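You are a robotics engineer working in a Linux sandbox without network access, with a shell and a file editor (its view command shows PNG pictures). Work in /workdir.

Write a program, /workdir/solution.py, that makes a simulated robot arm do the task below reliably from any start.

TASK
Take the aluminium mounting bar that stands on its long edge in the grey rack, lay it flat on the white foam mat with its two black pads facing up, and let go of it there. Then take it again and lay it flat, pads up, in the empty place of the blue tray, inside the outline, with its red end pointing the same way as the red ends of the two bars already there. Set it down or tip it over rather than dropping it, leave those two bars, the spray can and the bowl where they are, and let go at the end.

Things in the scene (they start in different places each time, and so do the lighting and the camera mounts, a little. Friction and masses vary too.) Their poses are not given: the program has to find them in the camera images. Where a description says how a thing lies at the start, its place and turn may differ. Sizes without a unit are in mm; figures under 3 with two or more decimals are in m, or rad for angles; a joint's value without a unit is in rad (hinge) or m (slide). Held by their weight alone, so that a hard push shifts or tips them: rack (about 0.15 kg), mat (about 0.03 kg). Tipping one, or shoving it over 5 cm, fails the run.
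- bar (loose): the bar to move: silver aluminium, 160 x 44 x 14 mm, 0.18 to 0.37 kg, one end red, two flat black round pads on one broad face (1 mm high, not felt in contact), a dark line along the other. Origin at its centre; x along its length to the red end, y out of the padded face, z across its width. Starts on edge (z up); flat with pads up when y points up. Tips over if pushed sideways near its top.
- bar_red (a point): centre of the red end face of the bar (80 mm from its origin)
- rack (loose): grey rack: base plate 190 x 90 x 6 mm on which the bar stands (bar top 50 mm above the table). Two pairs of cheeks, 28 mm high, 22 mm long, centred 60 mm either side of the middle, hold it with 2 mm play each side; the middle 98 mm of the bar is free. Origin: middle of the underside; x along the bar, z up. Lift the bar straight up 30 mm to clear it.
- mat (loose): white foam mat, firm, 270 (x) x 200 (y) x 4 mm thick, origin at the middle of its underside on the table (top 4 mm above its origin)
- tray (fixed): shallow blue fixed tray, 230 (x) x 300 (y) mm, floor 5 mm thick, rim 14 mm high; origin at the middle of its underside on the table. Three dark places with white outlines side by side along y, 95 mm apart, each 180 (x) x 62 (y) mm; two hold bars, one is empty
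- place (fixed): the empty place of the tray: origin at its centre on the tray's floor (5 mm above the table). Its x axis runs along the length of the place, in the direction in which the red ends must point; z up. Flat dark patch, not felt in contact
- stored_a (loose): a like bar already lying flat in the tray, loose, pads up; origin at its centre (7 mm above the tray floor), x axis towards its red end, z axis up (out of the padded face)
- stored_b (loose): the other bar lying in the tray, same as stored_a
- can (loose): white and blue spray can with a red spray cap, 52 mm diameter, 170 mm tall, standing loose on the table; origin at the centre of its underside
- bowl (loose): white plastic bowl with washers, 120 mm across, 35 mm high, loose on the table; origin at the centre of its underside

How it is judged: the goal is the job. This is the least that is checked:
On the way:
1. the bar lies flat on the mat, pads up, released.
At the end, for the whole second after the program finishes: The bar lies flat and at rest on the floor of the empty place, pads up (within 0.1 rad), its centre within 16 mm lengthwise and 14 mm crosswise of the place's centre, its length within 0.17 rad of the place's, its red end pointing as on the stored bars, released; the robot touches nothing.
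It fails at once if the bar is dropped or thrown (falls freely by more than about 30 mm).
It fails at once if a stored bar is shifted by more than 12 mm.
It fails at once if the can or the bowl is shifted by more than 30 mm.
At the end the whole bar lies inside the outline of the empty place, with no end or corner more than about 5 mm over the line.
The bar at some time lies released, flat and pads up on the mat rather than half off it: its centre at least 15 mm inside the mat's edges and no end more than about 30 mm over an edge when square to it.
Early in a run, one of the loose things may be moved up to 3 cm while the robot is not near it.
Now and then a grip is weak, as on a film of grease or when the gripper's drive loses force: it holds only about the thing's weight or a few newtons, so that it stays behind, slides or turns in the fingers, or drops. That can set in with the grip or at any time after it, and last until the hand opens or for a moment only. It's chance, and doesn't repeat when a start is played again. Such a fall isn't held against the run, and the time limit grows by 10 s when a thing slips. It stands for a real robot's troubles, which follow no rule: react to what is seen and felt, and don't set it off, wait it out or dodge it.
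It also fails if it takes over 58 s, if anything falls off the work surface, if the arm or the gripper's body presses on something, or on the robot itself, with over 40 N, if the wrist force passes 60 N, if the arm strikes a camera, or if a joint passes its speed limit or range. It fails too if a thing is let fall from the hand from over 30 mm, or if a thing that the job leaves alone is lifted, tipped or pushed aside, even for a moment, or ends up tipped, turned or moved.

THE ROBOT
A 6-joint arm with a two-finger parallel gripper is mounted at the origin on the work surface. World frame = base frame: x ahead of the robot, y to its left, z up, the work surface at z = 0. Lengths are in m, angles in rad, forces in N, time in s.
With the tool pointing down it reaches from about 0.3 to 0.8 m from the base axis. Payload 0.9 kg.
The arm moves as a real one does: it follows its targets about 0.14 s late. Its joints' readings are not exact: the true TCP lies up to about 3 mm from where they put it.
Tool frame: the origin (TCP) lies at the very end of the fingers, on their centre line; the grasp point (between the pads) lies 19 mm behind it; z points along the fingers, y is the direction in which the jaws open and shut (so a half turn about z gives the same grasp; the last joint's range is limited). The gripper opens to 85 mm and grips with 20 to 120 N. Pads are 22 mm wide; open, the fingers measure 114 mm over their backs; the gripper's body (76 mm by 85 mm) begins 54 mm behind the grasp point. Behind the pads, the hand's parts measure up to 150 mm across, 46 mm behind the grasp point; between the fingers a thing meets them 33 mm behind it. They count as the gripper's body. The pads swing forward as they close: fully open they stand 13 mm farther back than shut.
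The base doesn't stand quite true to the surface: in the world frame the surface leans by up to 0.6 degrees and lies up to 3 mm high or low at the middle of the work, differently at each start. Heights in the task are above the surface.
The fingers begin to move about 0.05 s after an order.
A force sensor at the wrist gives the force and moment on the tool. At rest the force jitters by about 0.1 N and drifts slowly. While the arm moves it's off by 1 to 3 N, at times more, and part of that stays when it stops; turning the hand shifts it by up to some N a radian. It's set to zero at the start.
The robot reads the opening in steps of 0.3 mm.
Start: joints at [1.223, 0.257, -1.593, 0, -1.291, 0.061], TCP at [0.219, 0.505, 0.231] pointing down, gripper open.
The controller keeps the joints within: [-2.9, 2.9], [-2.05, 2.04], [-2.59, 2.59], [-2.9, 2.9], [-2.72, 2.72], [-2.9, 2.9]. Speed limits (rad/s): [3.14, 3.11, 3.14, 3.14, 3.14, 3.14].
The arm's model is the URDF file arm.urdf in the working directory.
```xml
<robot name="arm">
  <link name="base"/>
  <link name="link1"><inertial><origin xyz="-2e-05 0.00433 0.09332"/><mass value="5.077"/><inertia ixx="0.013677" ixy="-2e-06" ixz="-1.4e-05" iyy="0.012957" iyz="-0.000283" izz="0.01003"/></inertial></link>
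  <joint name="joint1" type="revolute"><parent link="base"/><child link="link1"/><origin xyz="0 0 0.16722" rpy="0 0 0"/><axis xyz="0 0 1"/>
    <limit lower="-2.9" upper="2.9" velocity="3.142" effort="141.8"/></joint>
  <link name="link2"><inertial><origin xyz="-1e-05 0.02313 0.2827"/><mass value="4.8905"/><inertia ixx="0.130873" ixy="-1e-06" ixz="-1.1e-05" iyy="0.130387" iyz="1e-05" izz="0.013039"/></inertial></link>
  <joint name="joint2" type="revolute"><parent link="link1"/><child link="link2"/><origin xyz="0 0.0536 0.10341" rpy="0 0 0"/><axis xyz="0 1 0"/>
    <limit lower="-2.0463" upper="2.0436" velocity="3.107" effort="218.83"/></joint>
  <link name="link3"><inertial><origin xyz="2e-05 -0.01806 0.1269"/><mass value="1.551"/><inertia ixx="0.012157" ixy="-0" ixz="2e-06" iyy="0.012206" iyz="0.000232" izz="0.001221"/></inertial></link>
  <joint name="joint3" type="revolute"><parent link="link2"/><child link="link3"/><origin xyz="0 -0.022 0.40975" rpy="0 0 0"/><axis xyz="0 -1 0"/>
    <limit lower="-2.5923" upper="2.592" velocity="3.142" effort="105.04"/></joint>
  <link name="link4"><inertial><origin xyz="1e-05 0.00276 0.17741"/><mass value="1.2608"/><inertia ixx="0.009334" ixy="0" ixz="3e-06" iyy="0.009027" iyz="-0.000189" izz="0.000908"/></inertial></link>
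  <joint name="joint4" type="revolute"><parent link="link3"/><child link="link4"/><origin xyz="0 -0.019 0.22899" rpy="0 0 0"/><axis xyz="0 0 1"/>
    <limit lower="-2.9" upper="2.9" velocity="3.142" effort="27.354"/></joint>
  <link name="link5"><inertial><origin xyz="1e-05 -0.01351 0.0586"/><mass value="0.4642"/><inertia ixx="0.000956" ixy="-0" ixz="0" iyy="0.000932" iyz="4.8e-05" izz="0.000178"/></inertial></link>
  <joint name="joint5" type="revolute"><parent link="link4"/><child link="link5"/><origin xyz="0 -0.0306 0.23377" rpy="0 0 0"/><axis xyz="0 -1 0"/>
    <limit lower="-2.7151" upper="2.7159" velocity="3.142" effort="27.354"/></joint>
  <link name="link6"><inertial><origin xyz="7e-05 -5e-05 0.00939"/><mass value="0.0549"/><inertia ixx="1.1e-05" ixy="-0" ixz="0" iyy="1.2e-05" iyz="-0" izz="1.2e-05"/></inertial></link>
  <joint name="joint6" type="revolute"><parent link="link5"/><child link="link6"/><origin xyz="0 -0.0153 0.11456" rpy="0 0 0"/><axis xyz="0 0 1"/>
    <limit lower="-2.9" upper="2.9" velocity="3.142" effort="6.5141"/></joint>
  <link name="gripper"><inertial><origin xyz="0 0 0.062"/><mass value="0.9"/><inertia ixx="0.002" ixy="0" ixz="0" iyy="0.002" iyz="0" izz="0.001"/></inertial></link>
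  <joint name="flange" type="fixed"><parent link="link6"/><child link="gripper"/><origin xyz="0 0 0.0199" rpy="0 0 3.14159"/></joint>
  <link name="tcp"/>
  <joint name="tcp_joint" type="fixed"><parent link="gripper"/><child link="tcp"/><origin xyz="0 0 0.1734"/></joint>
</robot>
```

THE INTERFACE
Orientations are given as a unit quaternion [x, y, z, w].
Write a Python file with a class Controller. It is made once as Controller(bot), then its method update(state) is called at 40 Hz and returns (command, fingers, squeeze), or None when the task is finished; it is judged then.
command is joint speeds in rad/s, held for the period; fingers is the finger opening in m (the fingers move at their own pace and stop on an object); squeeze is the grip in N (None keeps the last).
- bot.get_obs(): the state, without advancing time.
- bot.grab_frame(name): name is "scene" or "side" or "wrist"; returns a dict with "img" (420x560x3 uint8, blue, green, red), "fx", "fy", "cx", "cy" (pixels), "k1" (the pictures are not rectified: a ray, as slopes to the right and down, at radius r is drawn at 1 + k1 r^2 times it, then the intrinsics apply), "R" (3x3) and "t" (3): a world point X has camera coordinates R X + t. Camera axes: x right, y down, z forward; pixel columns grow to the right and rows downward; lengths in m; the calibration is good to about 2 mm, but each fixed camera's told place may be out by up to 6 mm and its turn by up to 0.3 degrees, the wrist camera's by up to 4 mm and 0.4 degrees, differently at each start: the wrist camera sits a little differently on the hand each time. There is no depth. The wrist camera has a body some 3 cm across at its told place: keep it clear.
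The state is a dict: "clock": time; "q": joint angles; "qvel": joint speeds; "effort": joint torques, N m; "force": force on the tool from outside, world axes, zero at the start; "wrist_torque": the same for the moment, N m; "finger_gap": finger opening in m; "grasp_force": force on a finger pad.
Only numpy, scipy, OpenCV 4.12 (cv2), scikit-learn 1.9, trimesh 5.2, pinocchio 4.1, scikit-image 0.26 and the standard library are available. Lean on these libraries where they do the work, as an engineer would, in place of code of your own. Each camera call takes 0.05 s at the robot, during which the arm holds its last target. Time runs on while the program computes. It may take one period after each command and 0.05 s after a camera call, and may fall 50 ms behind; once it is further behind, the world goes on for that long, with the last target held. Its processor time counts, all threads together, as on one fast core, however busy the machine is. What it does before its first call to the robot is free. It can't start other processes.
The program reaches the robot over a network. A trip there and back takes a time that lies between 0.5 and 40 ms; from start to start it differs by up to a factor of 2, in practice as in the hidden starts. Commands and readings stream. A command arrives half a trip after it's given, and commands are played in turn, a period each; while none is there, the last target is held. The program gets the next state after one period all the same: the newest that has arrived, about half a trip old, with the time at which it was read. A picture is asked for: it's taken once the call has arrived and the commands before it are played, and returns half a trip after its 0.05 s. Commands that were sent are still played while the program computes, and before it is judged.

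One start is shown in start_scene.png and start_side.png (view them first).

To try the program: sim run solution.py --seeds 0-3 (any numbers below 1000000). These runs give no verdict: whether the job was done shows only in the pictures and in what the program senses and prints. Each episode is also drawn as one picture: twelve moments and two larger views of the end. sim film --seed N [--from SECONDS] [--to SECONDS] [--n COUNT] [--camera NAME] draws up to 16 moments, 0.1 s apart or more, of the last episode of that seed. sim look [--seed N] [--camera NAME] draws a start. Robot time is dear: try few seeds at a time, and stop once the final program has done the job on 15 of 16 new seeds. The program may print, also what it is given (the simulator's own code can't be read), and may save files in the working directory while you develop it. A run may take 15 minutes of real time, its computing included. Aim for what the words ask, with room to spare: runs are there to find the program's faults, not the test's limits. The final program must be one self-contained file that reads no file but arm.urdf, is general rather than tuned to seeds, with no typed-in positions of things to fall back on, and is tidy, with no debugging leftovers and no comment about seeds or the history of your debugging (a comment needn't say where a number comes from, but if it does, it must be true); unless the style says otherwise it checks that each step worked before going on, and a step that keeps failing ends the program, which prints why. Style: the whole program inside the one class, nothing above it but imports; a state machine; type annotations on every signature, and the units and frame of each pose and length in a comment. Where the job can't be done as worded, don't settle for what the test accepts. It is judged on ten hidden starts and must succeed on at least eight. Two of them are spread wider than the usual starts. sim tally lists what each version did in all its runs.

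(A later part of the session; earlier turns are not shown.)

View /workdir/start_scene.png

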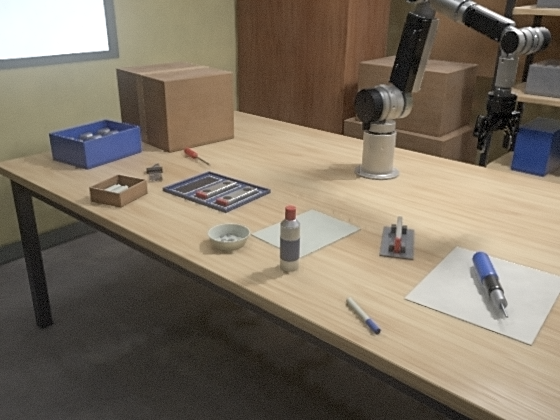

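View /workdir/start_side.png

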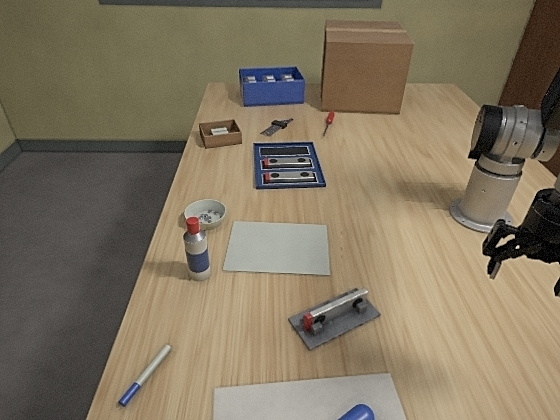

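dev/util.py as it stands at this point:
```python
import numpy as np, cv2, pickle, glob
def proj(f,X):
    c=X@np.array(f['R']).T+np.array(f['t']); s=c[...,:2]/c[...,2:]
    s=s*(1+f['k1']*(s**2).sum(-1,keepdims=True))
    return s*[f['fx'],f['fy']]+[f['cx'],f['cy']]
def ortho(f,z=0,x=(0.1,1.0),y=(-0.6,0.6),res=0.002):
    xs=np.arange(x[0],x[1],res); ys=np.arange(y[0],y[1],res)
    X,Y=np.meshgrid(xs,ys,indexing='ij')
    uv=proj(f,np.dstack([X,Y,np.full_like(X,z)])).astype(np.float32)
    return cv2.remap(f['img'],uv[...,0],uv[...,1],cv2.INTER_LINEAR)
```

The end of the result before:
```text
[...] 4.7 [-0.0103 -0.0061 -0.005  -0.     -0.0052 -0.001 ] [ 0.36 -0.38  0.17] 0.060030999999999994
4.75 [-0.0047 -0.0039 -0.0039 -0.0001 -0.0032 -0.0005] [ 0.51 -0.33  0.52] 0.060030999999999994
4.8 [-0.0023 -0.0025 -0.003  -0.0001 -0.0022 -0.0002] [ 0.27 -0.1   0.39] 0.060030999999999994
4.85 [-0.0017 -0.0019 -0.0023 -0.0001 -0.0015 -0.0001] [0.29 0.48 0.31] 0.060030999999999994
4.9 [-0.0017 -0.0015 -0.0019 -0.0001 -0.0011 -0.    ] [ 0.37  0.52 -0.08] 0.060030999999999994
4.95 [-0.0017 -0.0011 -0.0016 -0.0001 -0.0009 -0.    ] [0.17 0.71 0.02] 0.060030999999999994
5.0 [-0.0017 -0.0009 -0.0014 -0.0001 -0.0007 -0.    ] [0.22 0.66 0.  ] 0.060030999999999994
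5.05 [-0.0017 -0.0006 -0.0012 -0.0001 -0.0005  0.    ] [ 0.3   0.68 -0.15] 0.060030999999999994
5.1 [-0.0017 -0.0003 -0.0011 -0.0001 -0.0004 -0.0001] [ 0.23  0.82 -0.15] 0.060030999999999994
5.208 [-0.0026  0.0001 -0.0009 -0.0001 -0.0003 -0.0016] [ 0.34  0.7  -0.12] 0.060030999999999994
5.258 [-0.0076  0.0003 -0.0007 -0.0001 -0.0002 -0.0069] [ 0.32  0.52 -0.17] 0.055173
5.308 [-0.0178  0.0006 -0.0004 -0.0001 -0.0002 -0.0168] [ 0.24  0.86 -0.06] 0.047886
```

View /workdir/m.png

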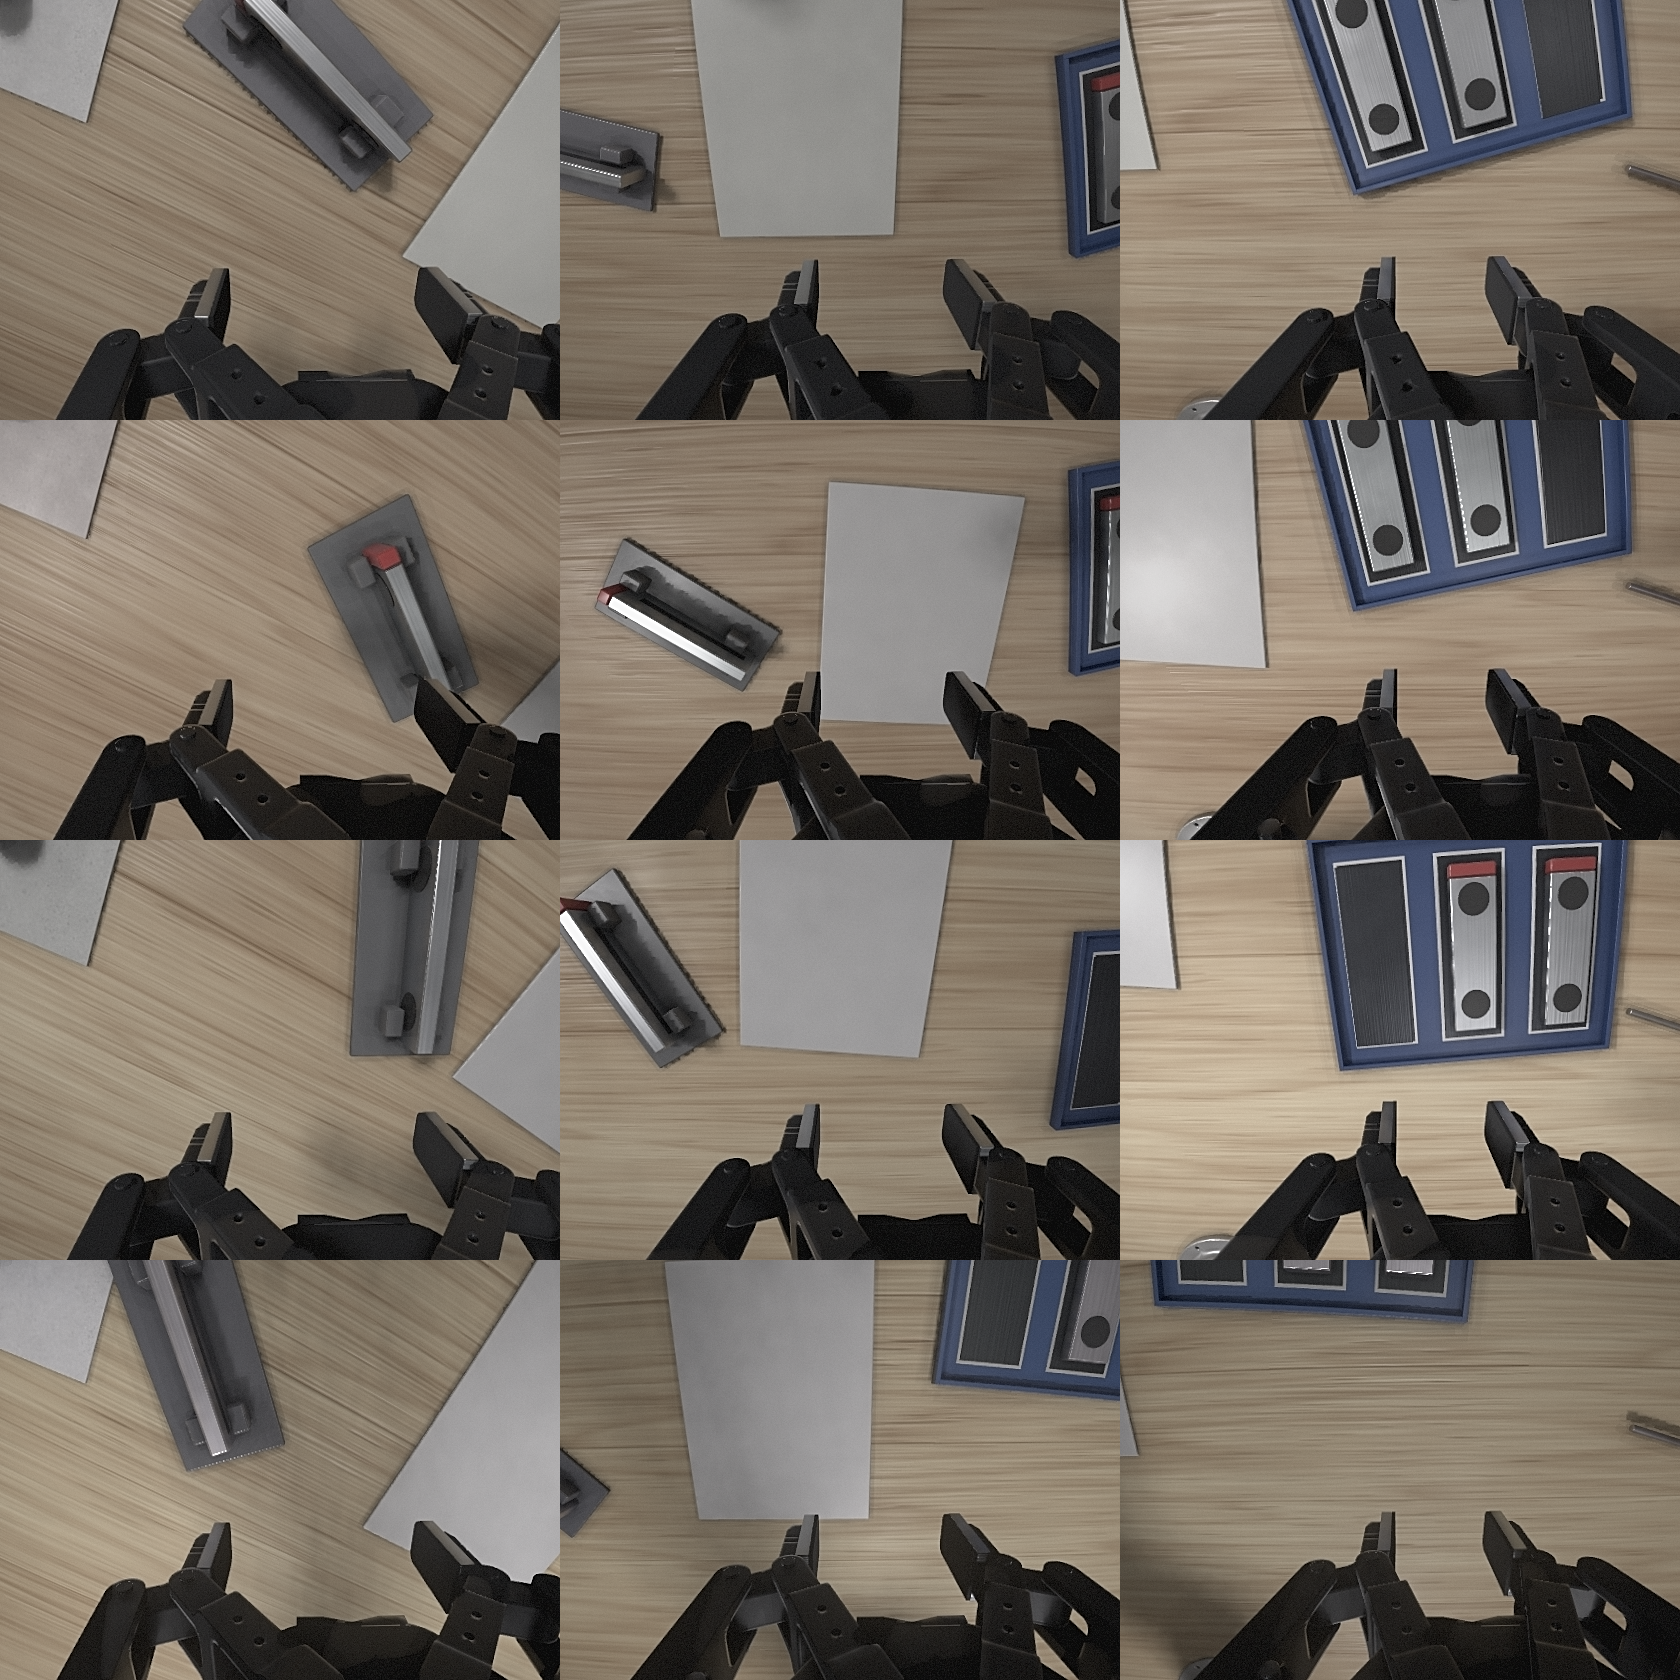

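```bash
cd /workdir; python -c "
import sys; sys.path.insert(0,'dev')
from util import *
rows=[]
for p in sorted(glob.glob('data/survey_*')):
    fr,log=pickle.load(open(p,'rb'))
    r=[]
    for i,hw in ((3,120),(1,55),(0,45)):
        f=fr[i]
        if i==1: c=None
        o=ortho(fr[1],0.04,(0.25,0.68),(0.15,0.5)); h=cv2.cvtColor(o,cv2.COLOR_BGR2HSV); m=((h[...,0]<6)|(h[...,0]>172))&(h[...,1]>120)
        ii,jj=np.nonzero(m); P=np.array([0.25+0.002*np.median(ii)-0.04,0.15+0.002*np.median(jj)-0.04,0.03])
        u=proj(f,P); r.append(cv2.resize(cv2.getRectSubPix(f['img'],(2*hw,2*hw),tuple(map(float,u))),(420,420),interpolation=cv2.INTER_CUBIC))
    r.append(cv2.resize(fr[2]['img'][230:370,160:500],None,fx=2,fy=3,interpolation=cv2.INTER_CUBIC))
    rows.append(np.hstack(r))
cv2.imwrite('m.png',np.vstack(rows))
"
```

View /workdir/m.png

View /workdir/pics/film_6_2.png

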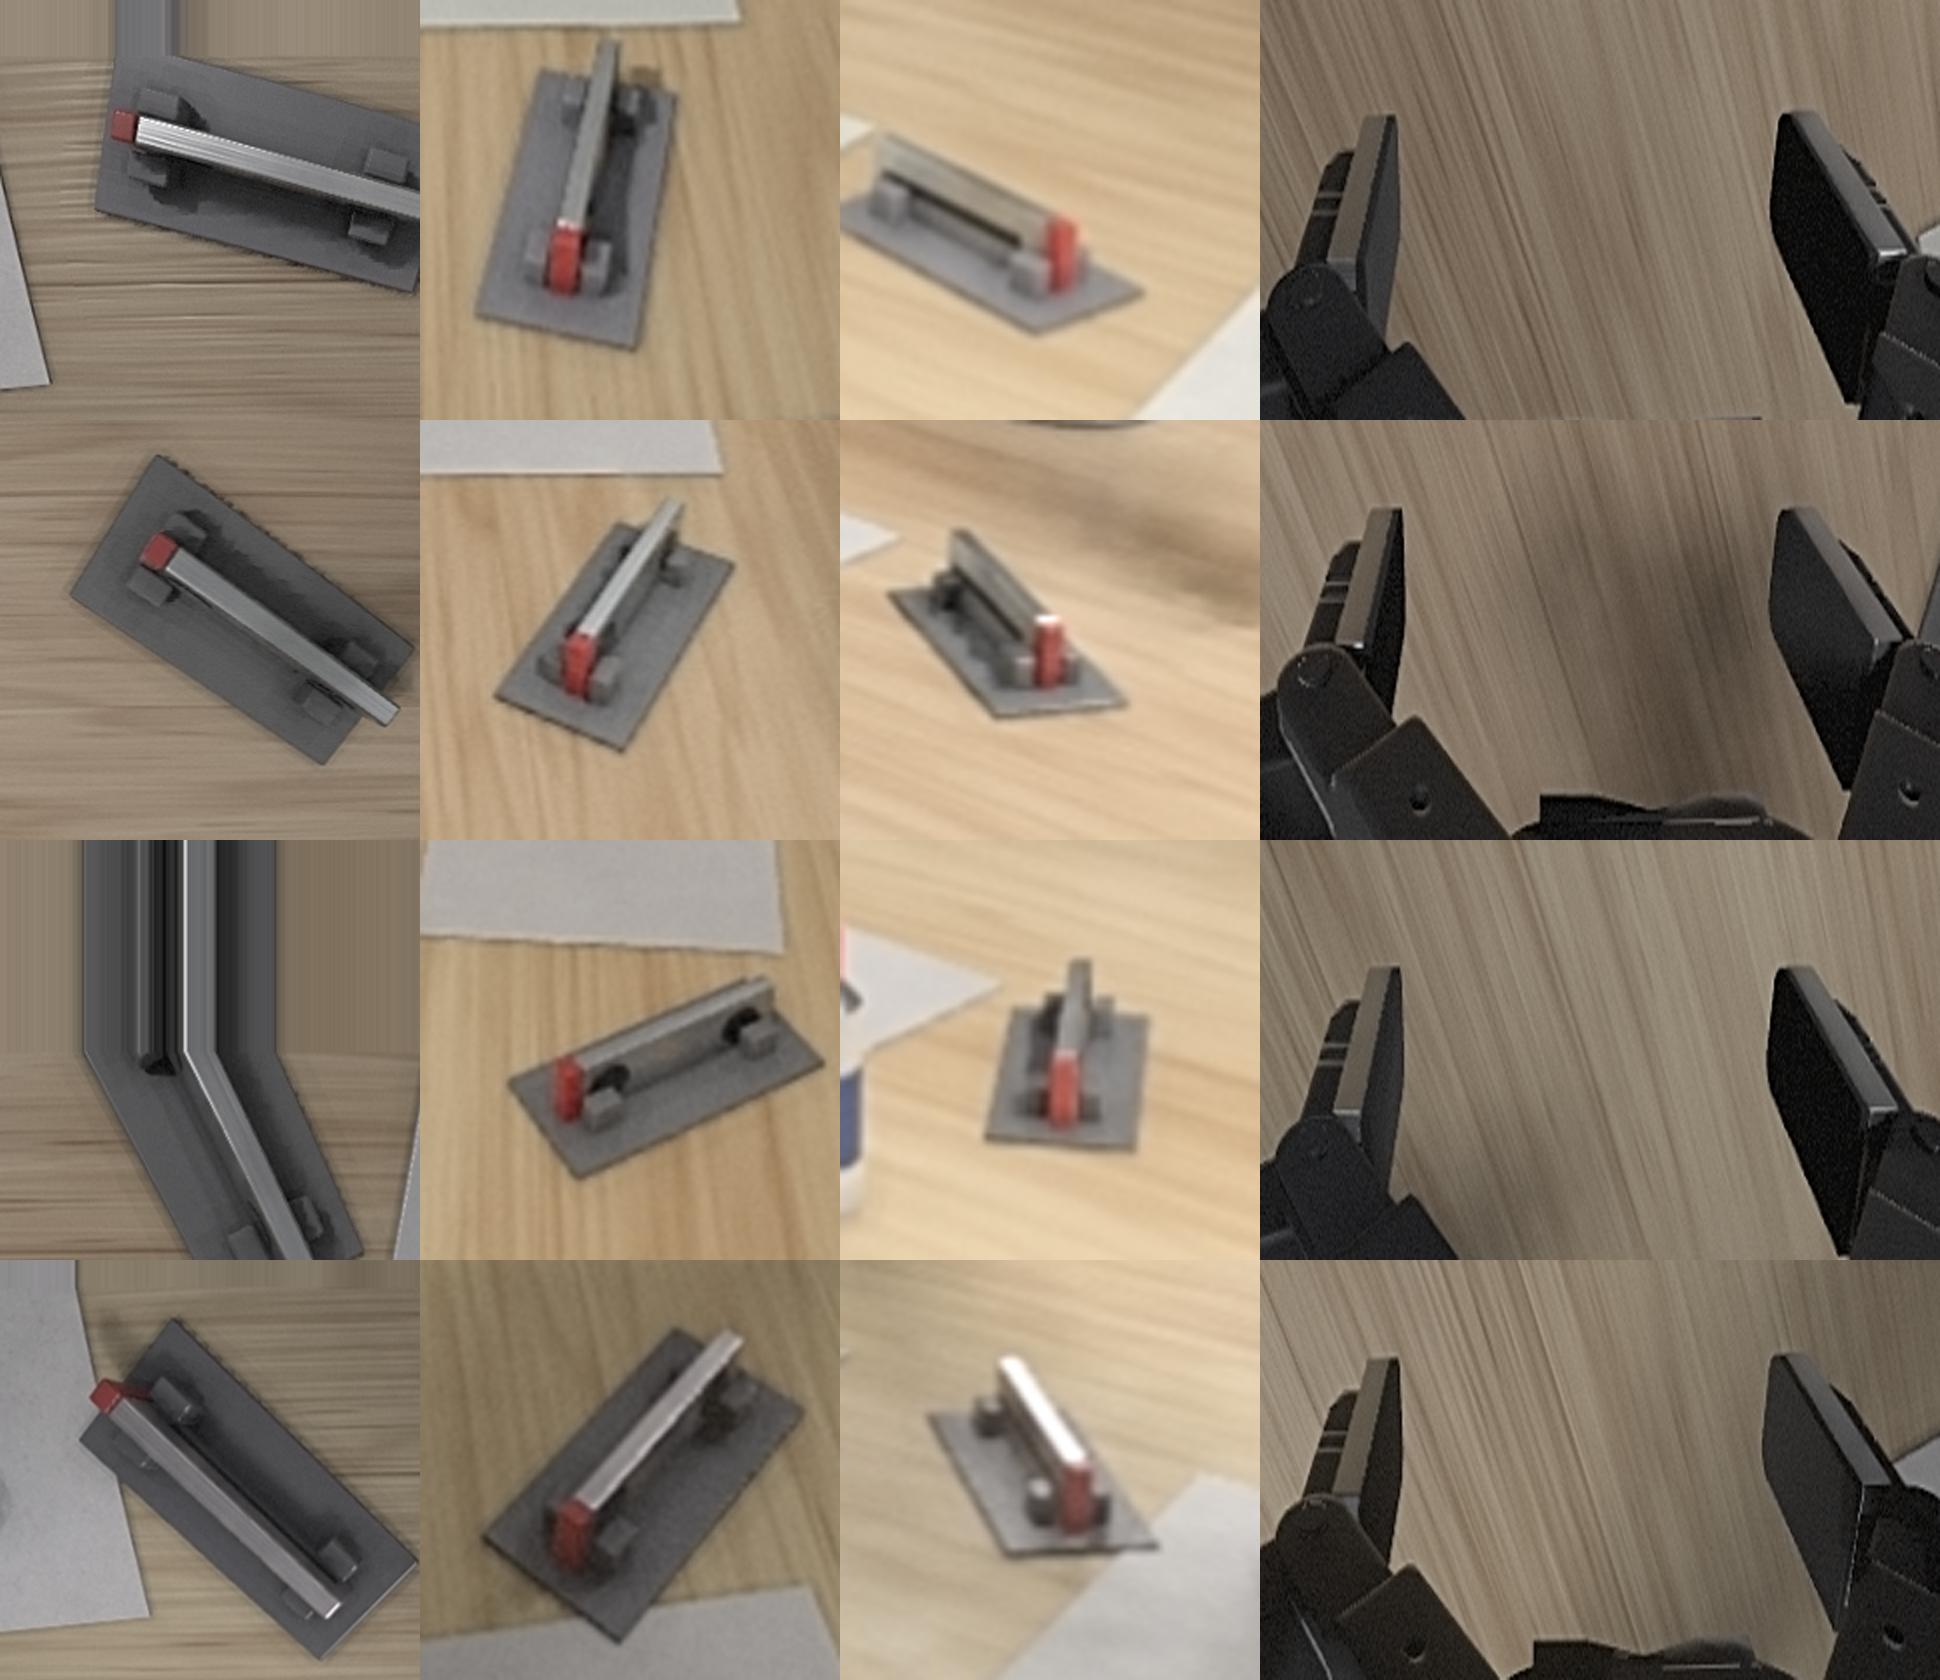

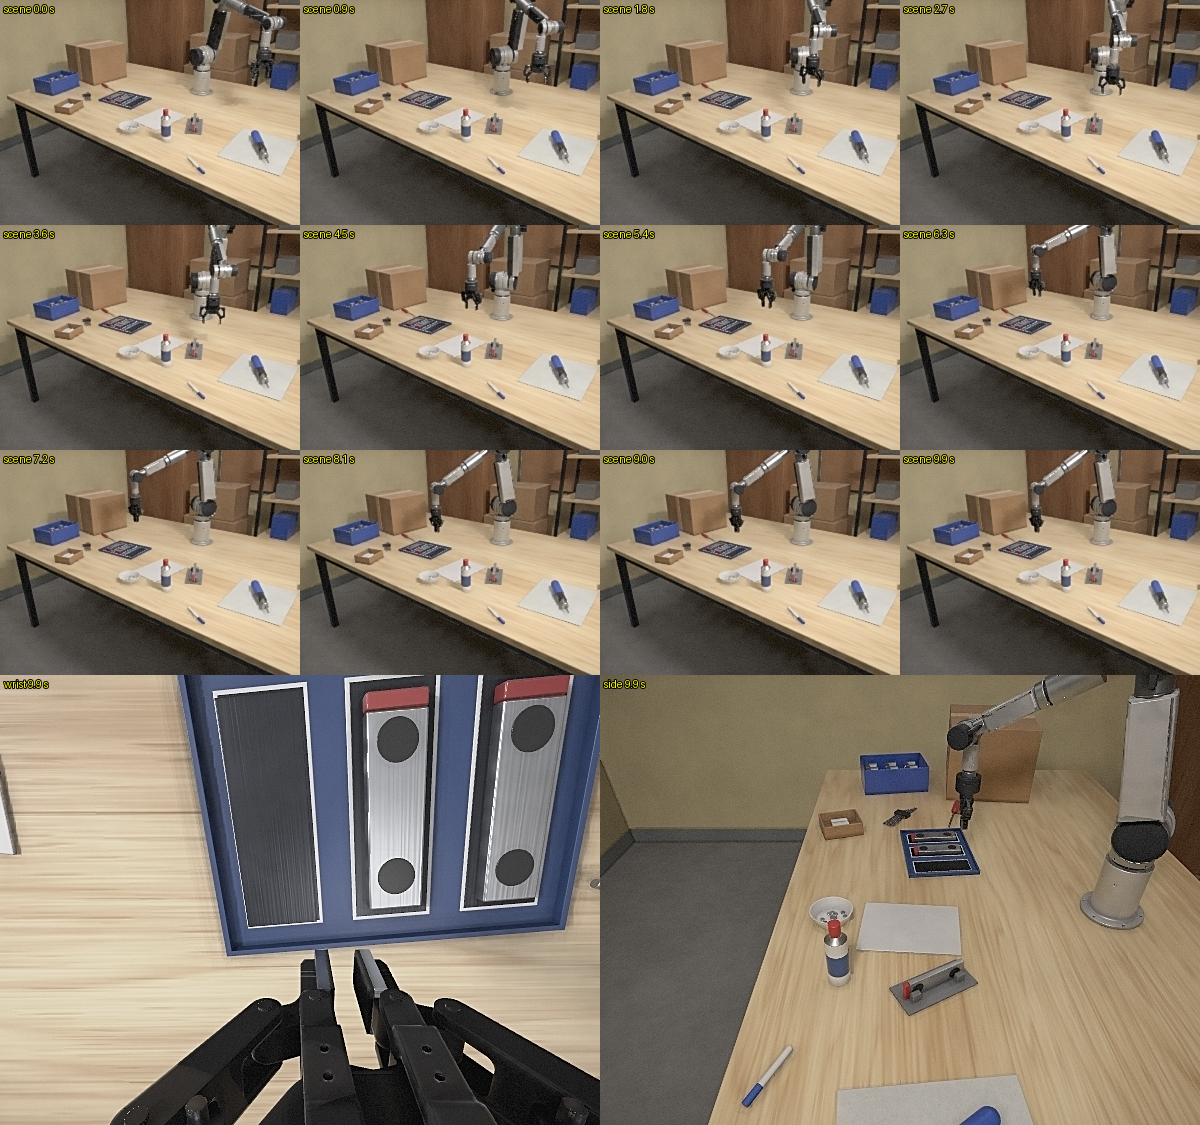

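```bash
cd /workdir; python -c "
import sys; sys.path.insert(0,'dev')
from util import *
ps=sorted(glob.glob('data/survey_*'))
fr,log=pickle.load(open(ps[2],'rb'))
o=ortho(fr[6],0.019,(0.33,0.63),(-0.5,-0.14),0.0004)
for k in range(0,900,25): cv2.line(o,(k,0),(k,8),(0,0,0),1); cv2.line(o,(0,k),(8,k),(0,0,0),1)
o2=ortho(fr[6],0.005,(0.33,0.63),(-0.5,-0.14),0.0004)
a=np.hstack([o,o2])
# fingers overlay
import pinocchio as pin
m=pin.buildModelFromUrdf('arm.urdf'); d=m.createData()
r=[]
for p in ps[:3]:
  fr,log=pickle.load(open(p,'rb')); f=fr[2]
  pin.framesForwardKinematics(m,d,f['q']); T=d.oMf[m.getFrameId('tcp')].homogeneous
  im=cv2.resize(f['img'][240:360,180:480],None,fx=6,fy=6,interpolation=cv2.INTER_CUBIC); im=cv2.convertScaleAbs(im,alpha=1.6)
  for s in (-1,1):
    for x in (-.011,.011):
      for y in (.0427,.0497):
        for z in (-.013,-.05):
          u=proj(f,T[:3,:3]@[x,s*y,z]+T[:3,3]); cv2.circle(im,tuple(((u-[180,240]+.5)*6).astype(int)),4,(0,255,0) if x>0 else (0,0,255),-1)
  r.append(im[60:400])
cv2.imwrite('m.png',np.vstack([a[:,:1800]]+r))
"
```

View /workdir/m.png

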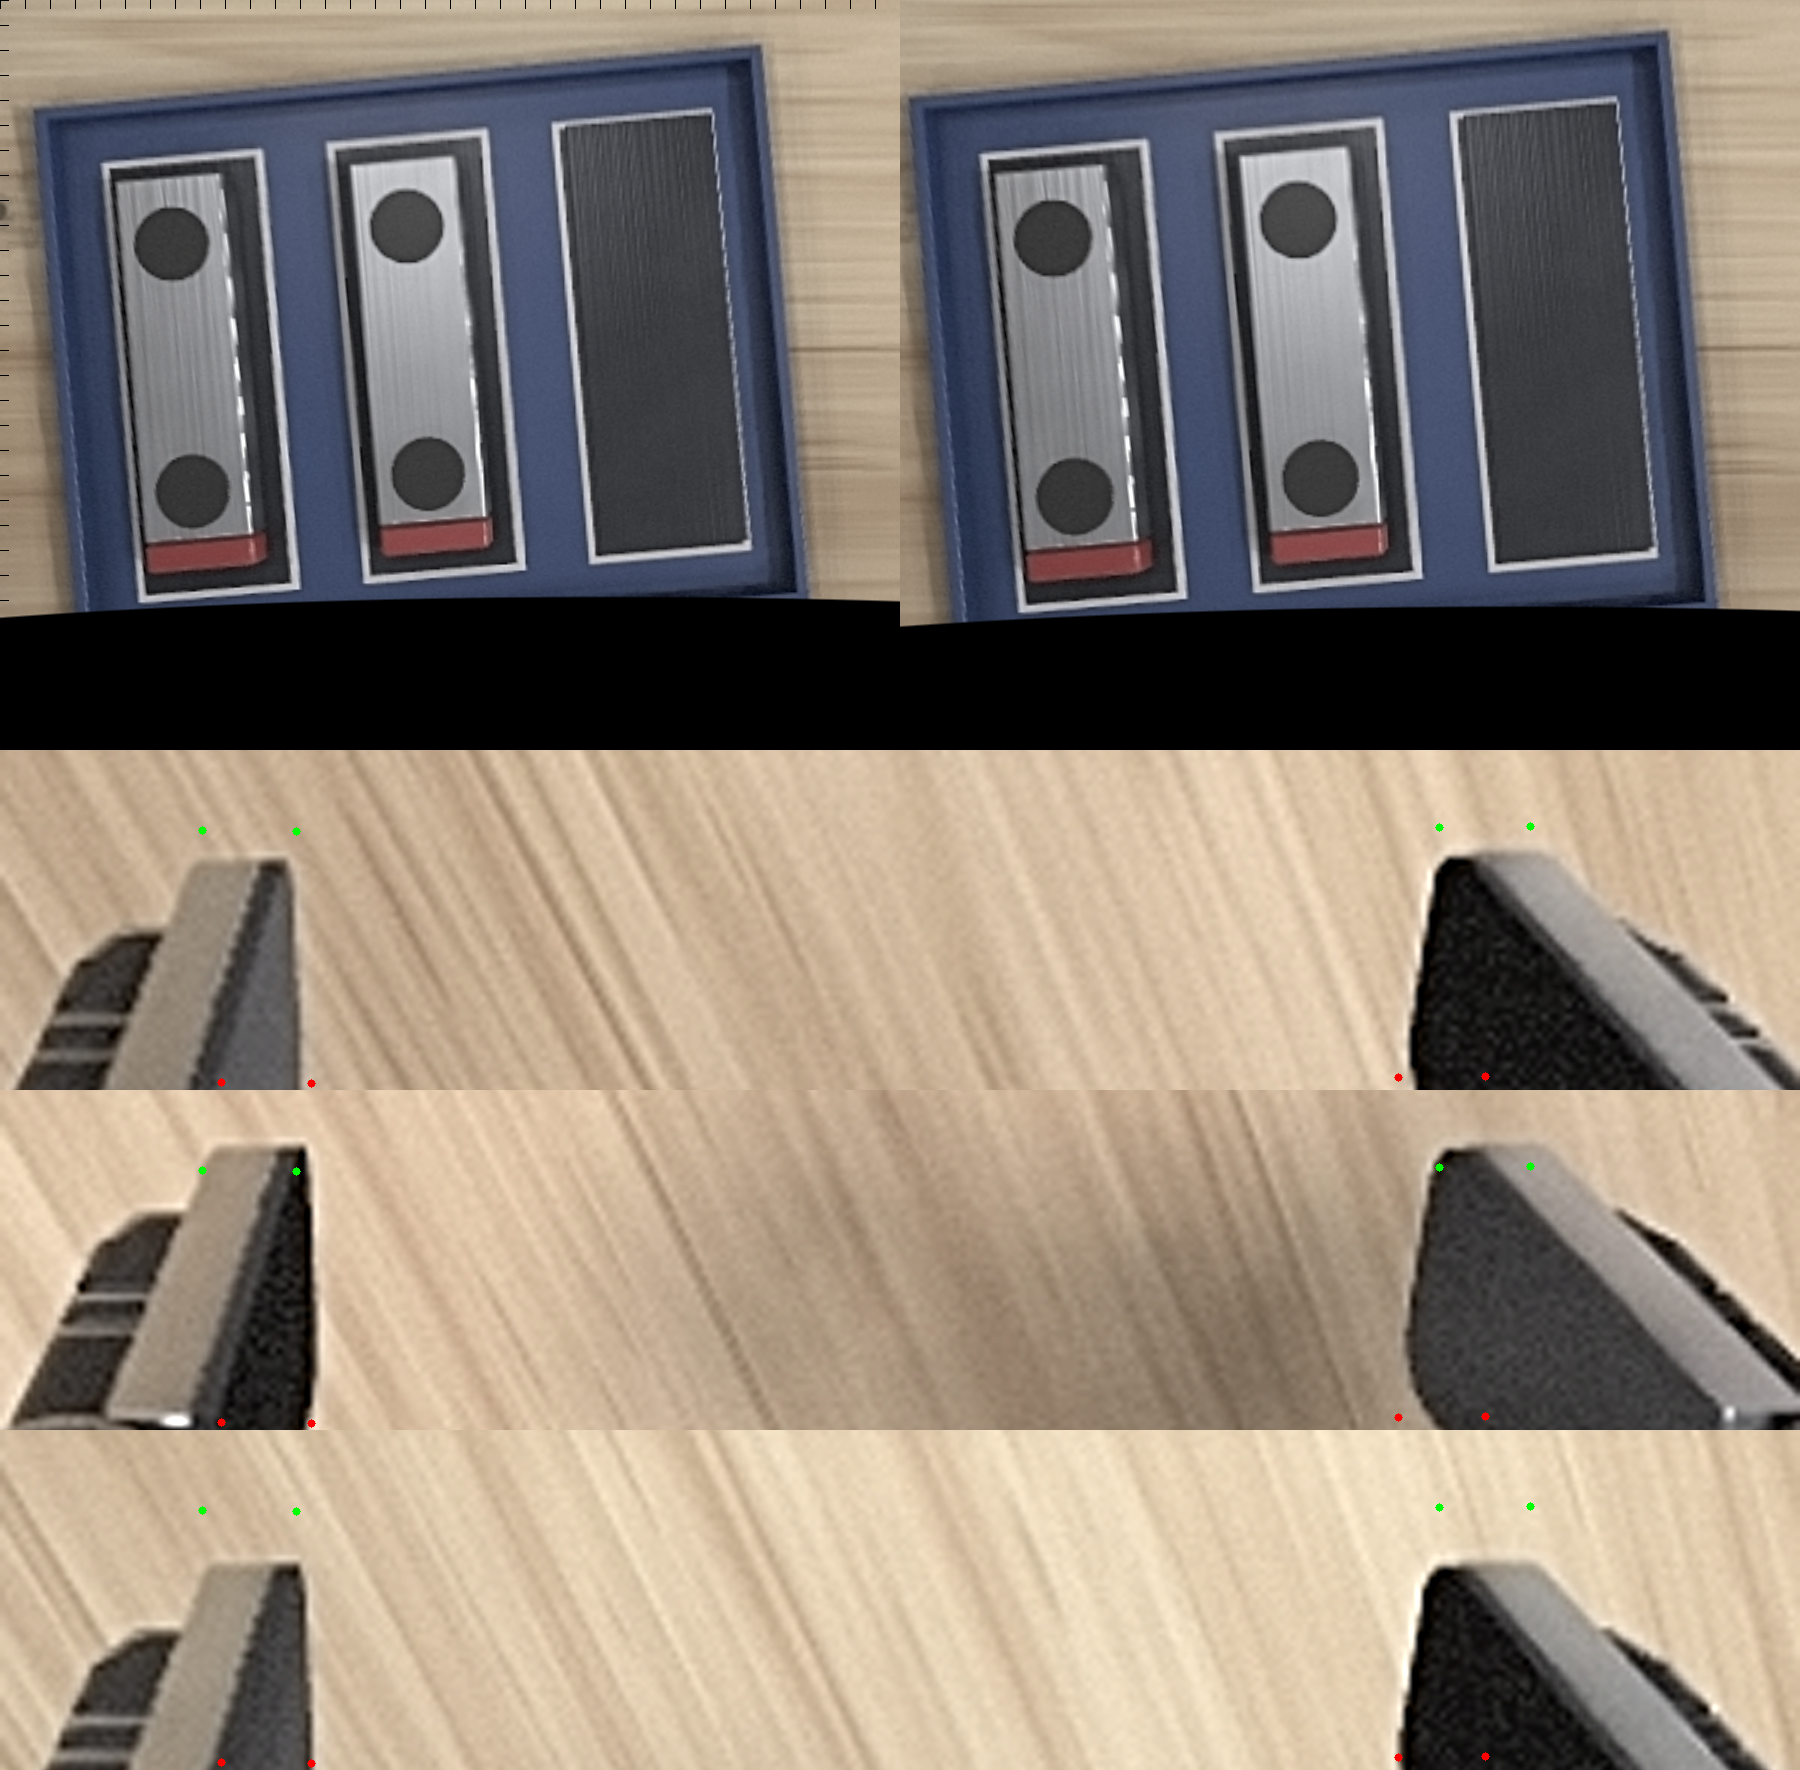

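```bash
cd /workdir; python -c "
import sys; sys.path.insert(0,'dev')
from util import *
import scipy; print(scipy.__version__)
rows=[]
for p in sorted(glob.glob('data/survey_*')):
    fr,log=pickle.load(open(p,'rb'))
    r=[]
    f=fr[1]; im=cv2.GaussianBlur(f['img'].astype(np.float32),(0,0),0.7); b,g,rr=cv2.split(im); s=b+g+rr+30
    red=np.minimum(rr-2*g+b,rr-g)/s; warm=(rr-b)/(rr+b+20)
    o=ortho(dict(f,img=warm)); ol=ortho(dict(f,img=s/3))
    print('wood warm',np.median(o),'lum',np.median(ol))
    r=[np.clip(red*800,0,255),np.clip(128+warm*500,0,255)]
    f=fr[0]; im=cv2.GaussianBlur(f['img'].astype(np.float32),(0,0),0.7); b,g,rr=cv2.split(im); s=b+g+rr+30
    red=np.minimum(rr-2*g+b,rr-g)/s
    r.append(np.clip(red*800,0,255))
    rows.append(np.hstack(r))
    # can
    n,l,st,c=cv2.connectedComponentsWithStats((red>0.17).astype(np.uint8)); print([(st[i,4],c[i].round()) for i in range(1,n) if st[i,4]>8])
cv2.imwrite('m.png',np.vstack(rows[:3]).astype(np.uint8))
fr=pickle.load(open(sorted(glob.glob('data/start*'))[0],'rb')); f=fr['scene']
for z in np.arange(0,0.18,0.01):
    u=proj(f,np.array([0.735,0.262,z])); print(round(z,2),f['img'][int(u[1]),int(u[0])])
"
```

View /workdir/m.png

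```text
1.16.1
wood warm 0.16645467 lum 149.13367
[(np.int32(37), array([189., 147.])), (np.int32(32), array([207., 186.])), (np.int32(35), array([231., 191.])), (np.int32(91), array([301., 199.])), (np.int32(45), array([408., 236.]))]
wood warm 0.17396304 lum 152.1752
[(np.int32(29), array([193., 149.])), (np.int32(23), array([206., 187.])), (np.int32(26), array([229., 192.])), (np.int32(73), array([318., 200.])), (np.int32(37), array([375., 227.]))]
wood warm 0.17755336 lum 152.82628
[(np.int32(26), array([192., 151.])), (np.int32(20), array([199., 178.])), (np.int32(21), array([218., 183.])), (np.int32(84), array([310., 203.])), (np.int32(28), array([362., 233.]))]
wood warm 0.16976446 lum 139.94891
[]
0.0 [116 139 150]
0.01 [128 145 155]
0.02 [74 71 70]
0.03 [86 80 77]
0.04 [82 76 73]
0.05 [72 66 63]
0.06 [86 81 78]
0.07 [71 71 71]
0.08 [116 131 138]
0.09 [ 99 117 127]
0.1 [105 122 130]
0.11 [120 127 131]
0.12 [139 141 144]
0.13 [ 79  82 109]
0.14 [24 31 93]
0.15 [21 27 93]
0.16 [ 72  80 162]
0.17 [159 185 233]
```

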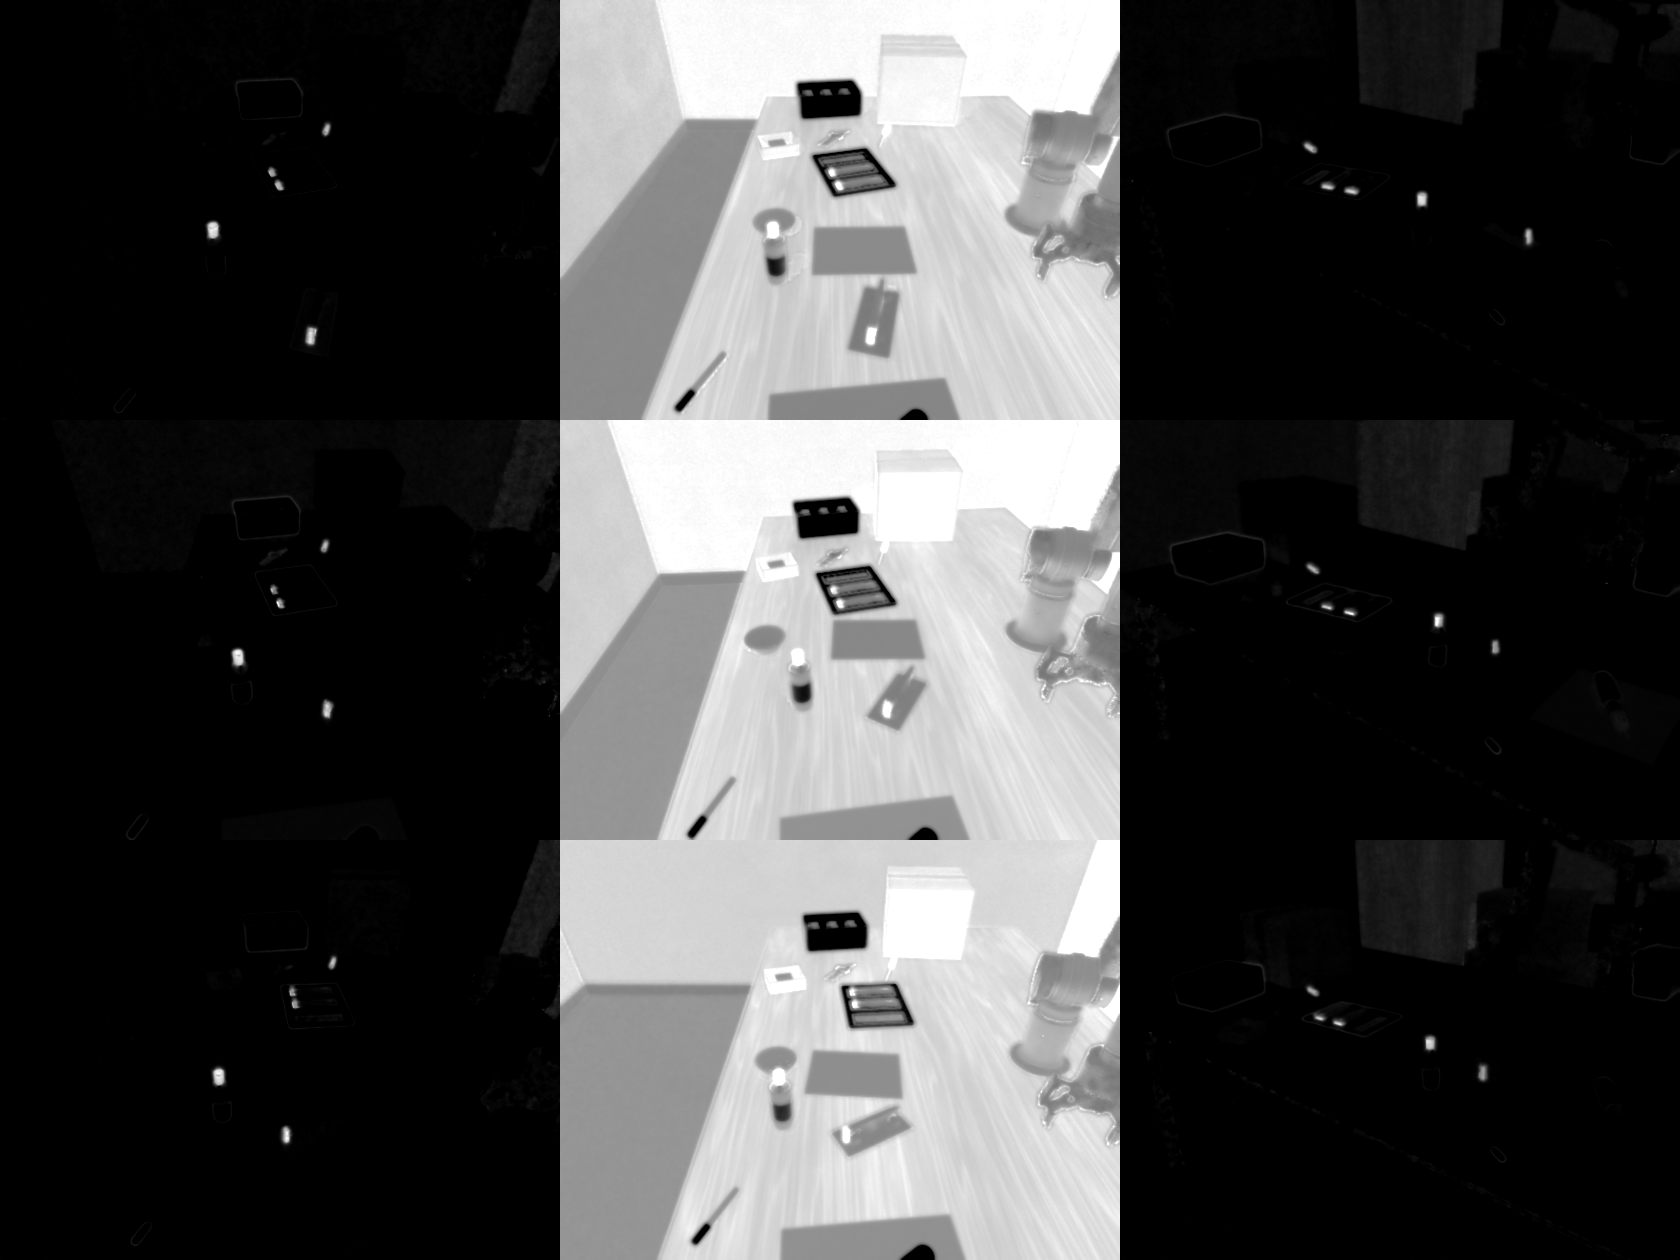

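```bash
cd /workdir; python -c "
import sys; sys.path.insert(0,'dev')
from util import *
fr,log=pickle.load(open(sorted(glob.glob('data/survey_*'))[3],'rb'))
r=[]
for f in (fr[0],fr[-2],fr[1]):
    im=cv2.GaussianBlur(f['img'].astype(np.float32),(0,0),0.7); b,g,rr=cv2.split(im); s=b+g+rr+30
    red=np.minimum(rr-2*g+b,rr-g)/s; print(red.max())
    r.append(np.vstack([f['img'],cv2.cvtColor(np.clip(red*800,0,255).astype(np.uint8),8)]))
cv2.imwrite('m.png',np.hstack(r))
for p in sorted(glob.glob('data/survey_*')):
  fr,log=pickle.load(open(p,'rb')); o=[]
  for f in fr:
    im=cv2.GaussianBlur(f['img'].astype(np.float32),(0,0),0.7); b,g,rr=cv2.split(im); s=b+g+rr+30
    o.append((f['name'],round(float((np.minimum(rr-2*g+b,rr-g)/s).max()),2)))
  print(o)
"
```

View /workdir/m.png

```text
0.17493232
0.18022601
0.25100118
[('scene', 0.28), ('side', 0.3), ('wrist', 0.04), ('wrist', 0.22), ('wrist', 0.1), ('wrist', 0.23), ('wrist', 0.04), ('wrist', 0.04), ('scene', 0.28), ('side', 0.3)]
[('scene', 0.36), ('side', 0.33), ('wrist', 0.16), ('wrist', 0.23), ('wrist', 0.24), ('wrist', 0.23), ('wrist', 0.08), ('wrist', 0.06), ('scene', 0.37), ('side', 0.31)]
[('scene', 0.29), ('side', 0.32), ('wrist', 0.04), ('wrist', 0.04), ('wrist', 0.03), ('wrist', 0.2), ('wrist', 0.23), ('wrist', 0.24), ('scene', 0.28), ('side', 0.31)]
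[('scene', 0.17), ('side', 0.25), ('wrist', 0.2), ('wrist', 0.23), ('wrist', 0.03), ('wrist', 0.03), ('wrist', 0.03), ('wrist', 0.03), ('scene', 0.18), ('side', 0.26)]
```

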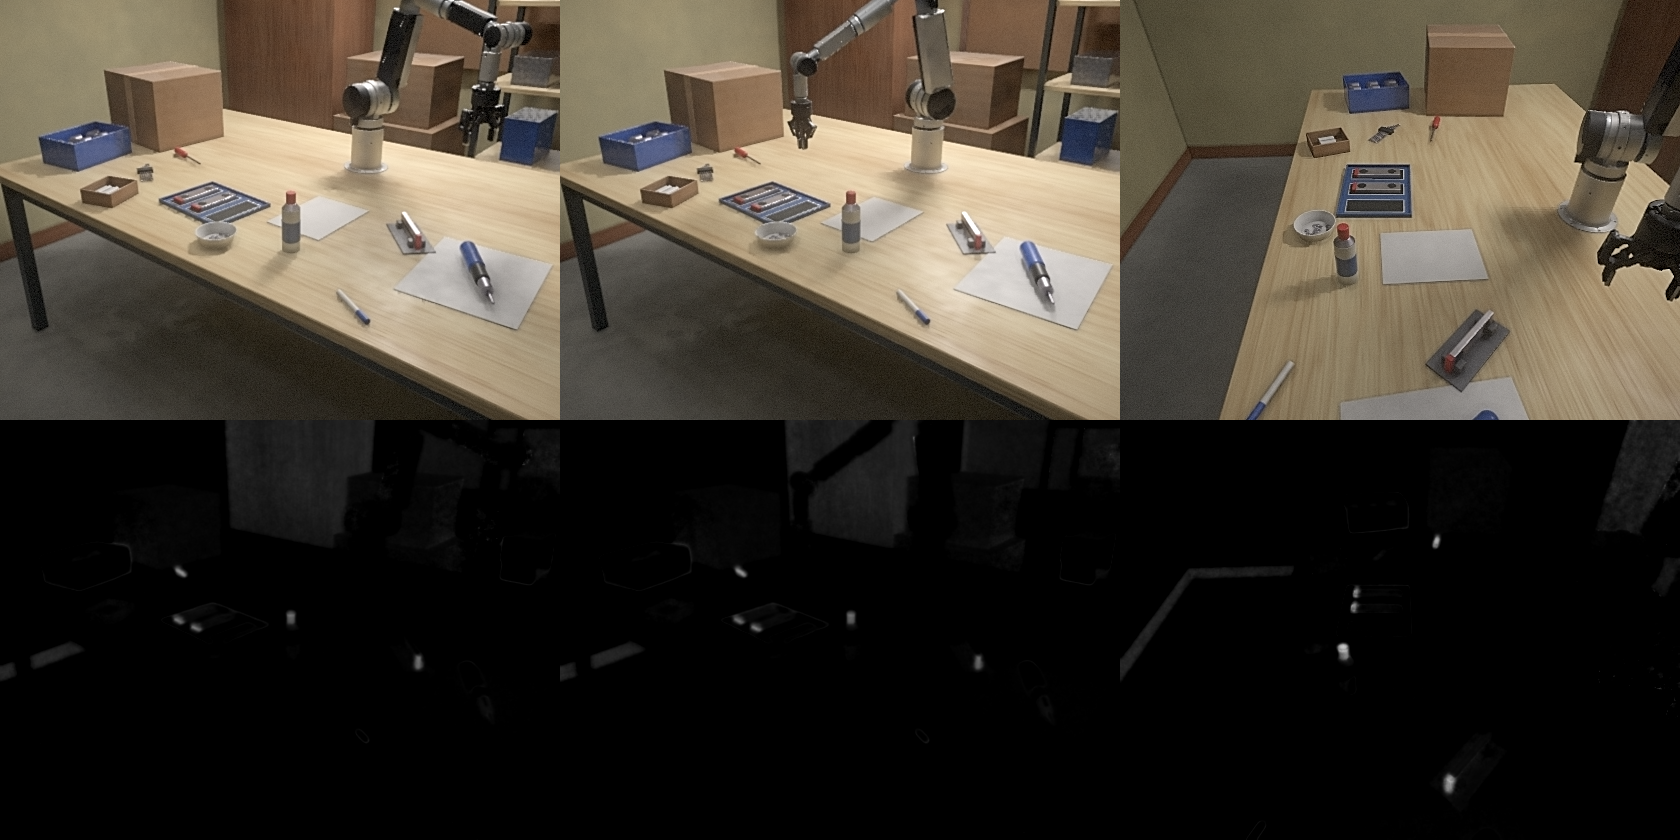

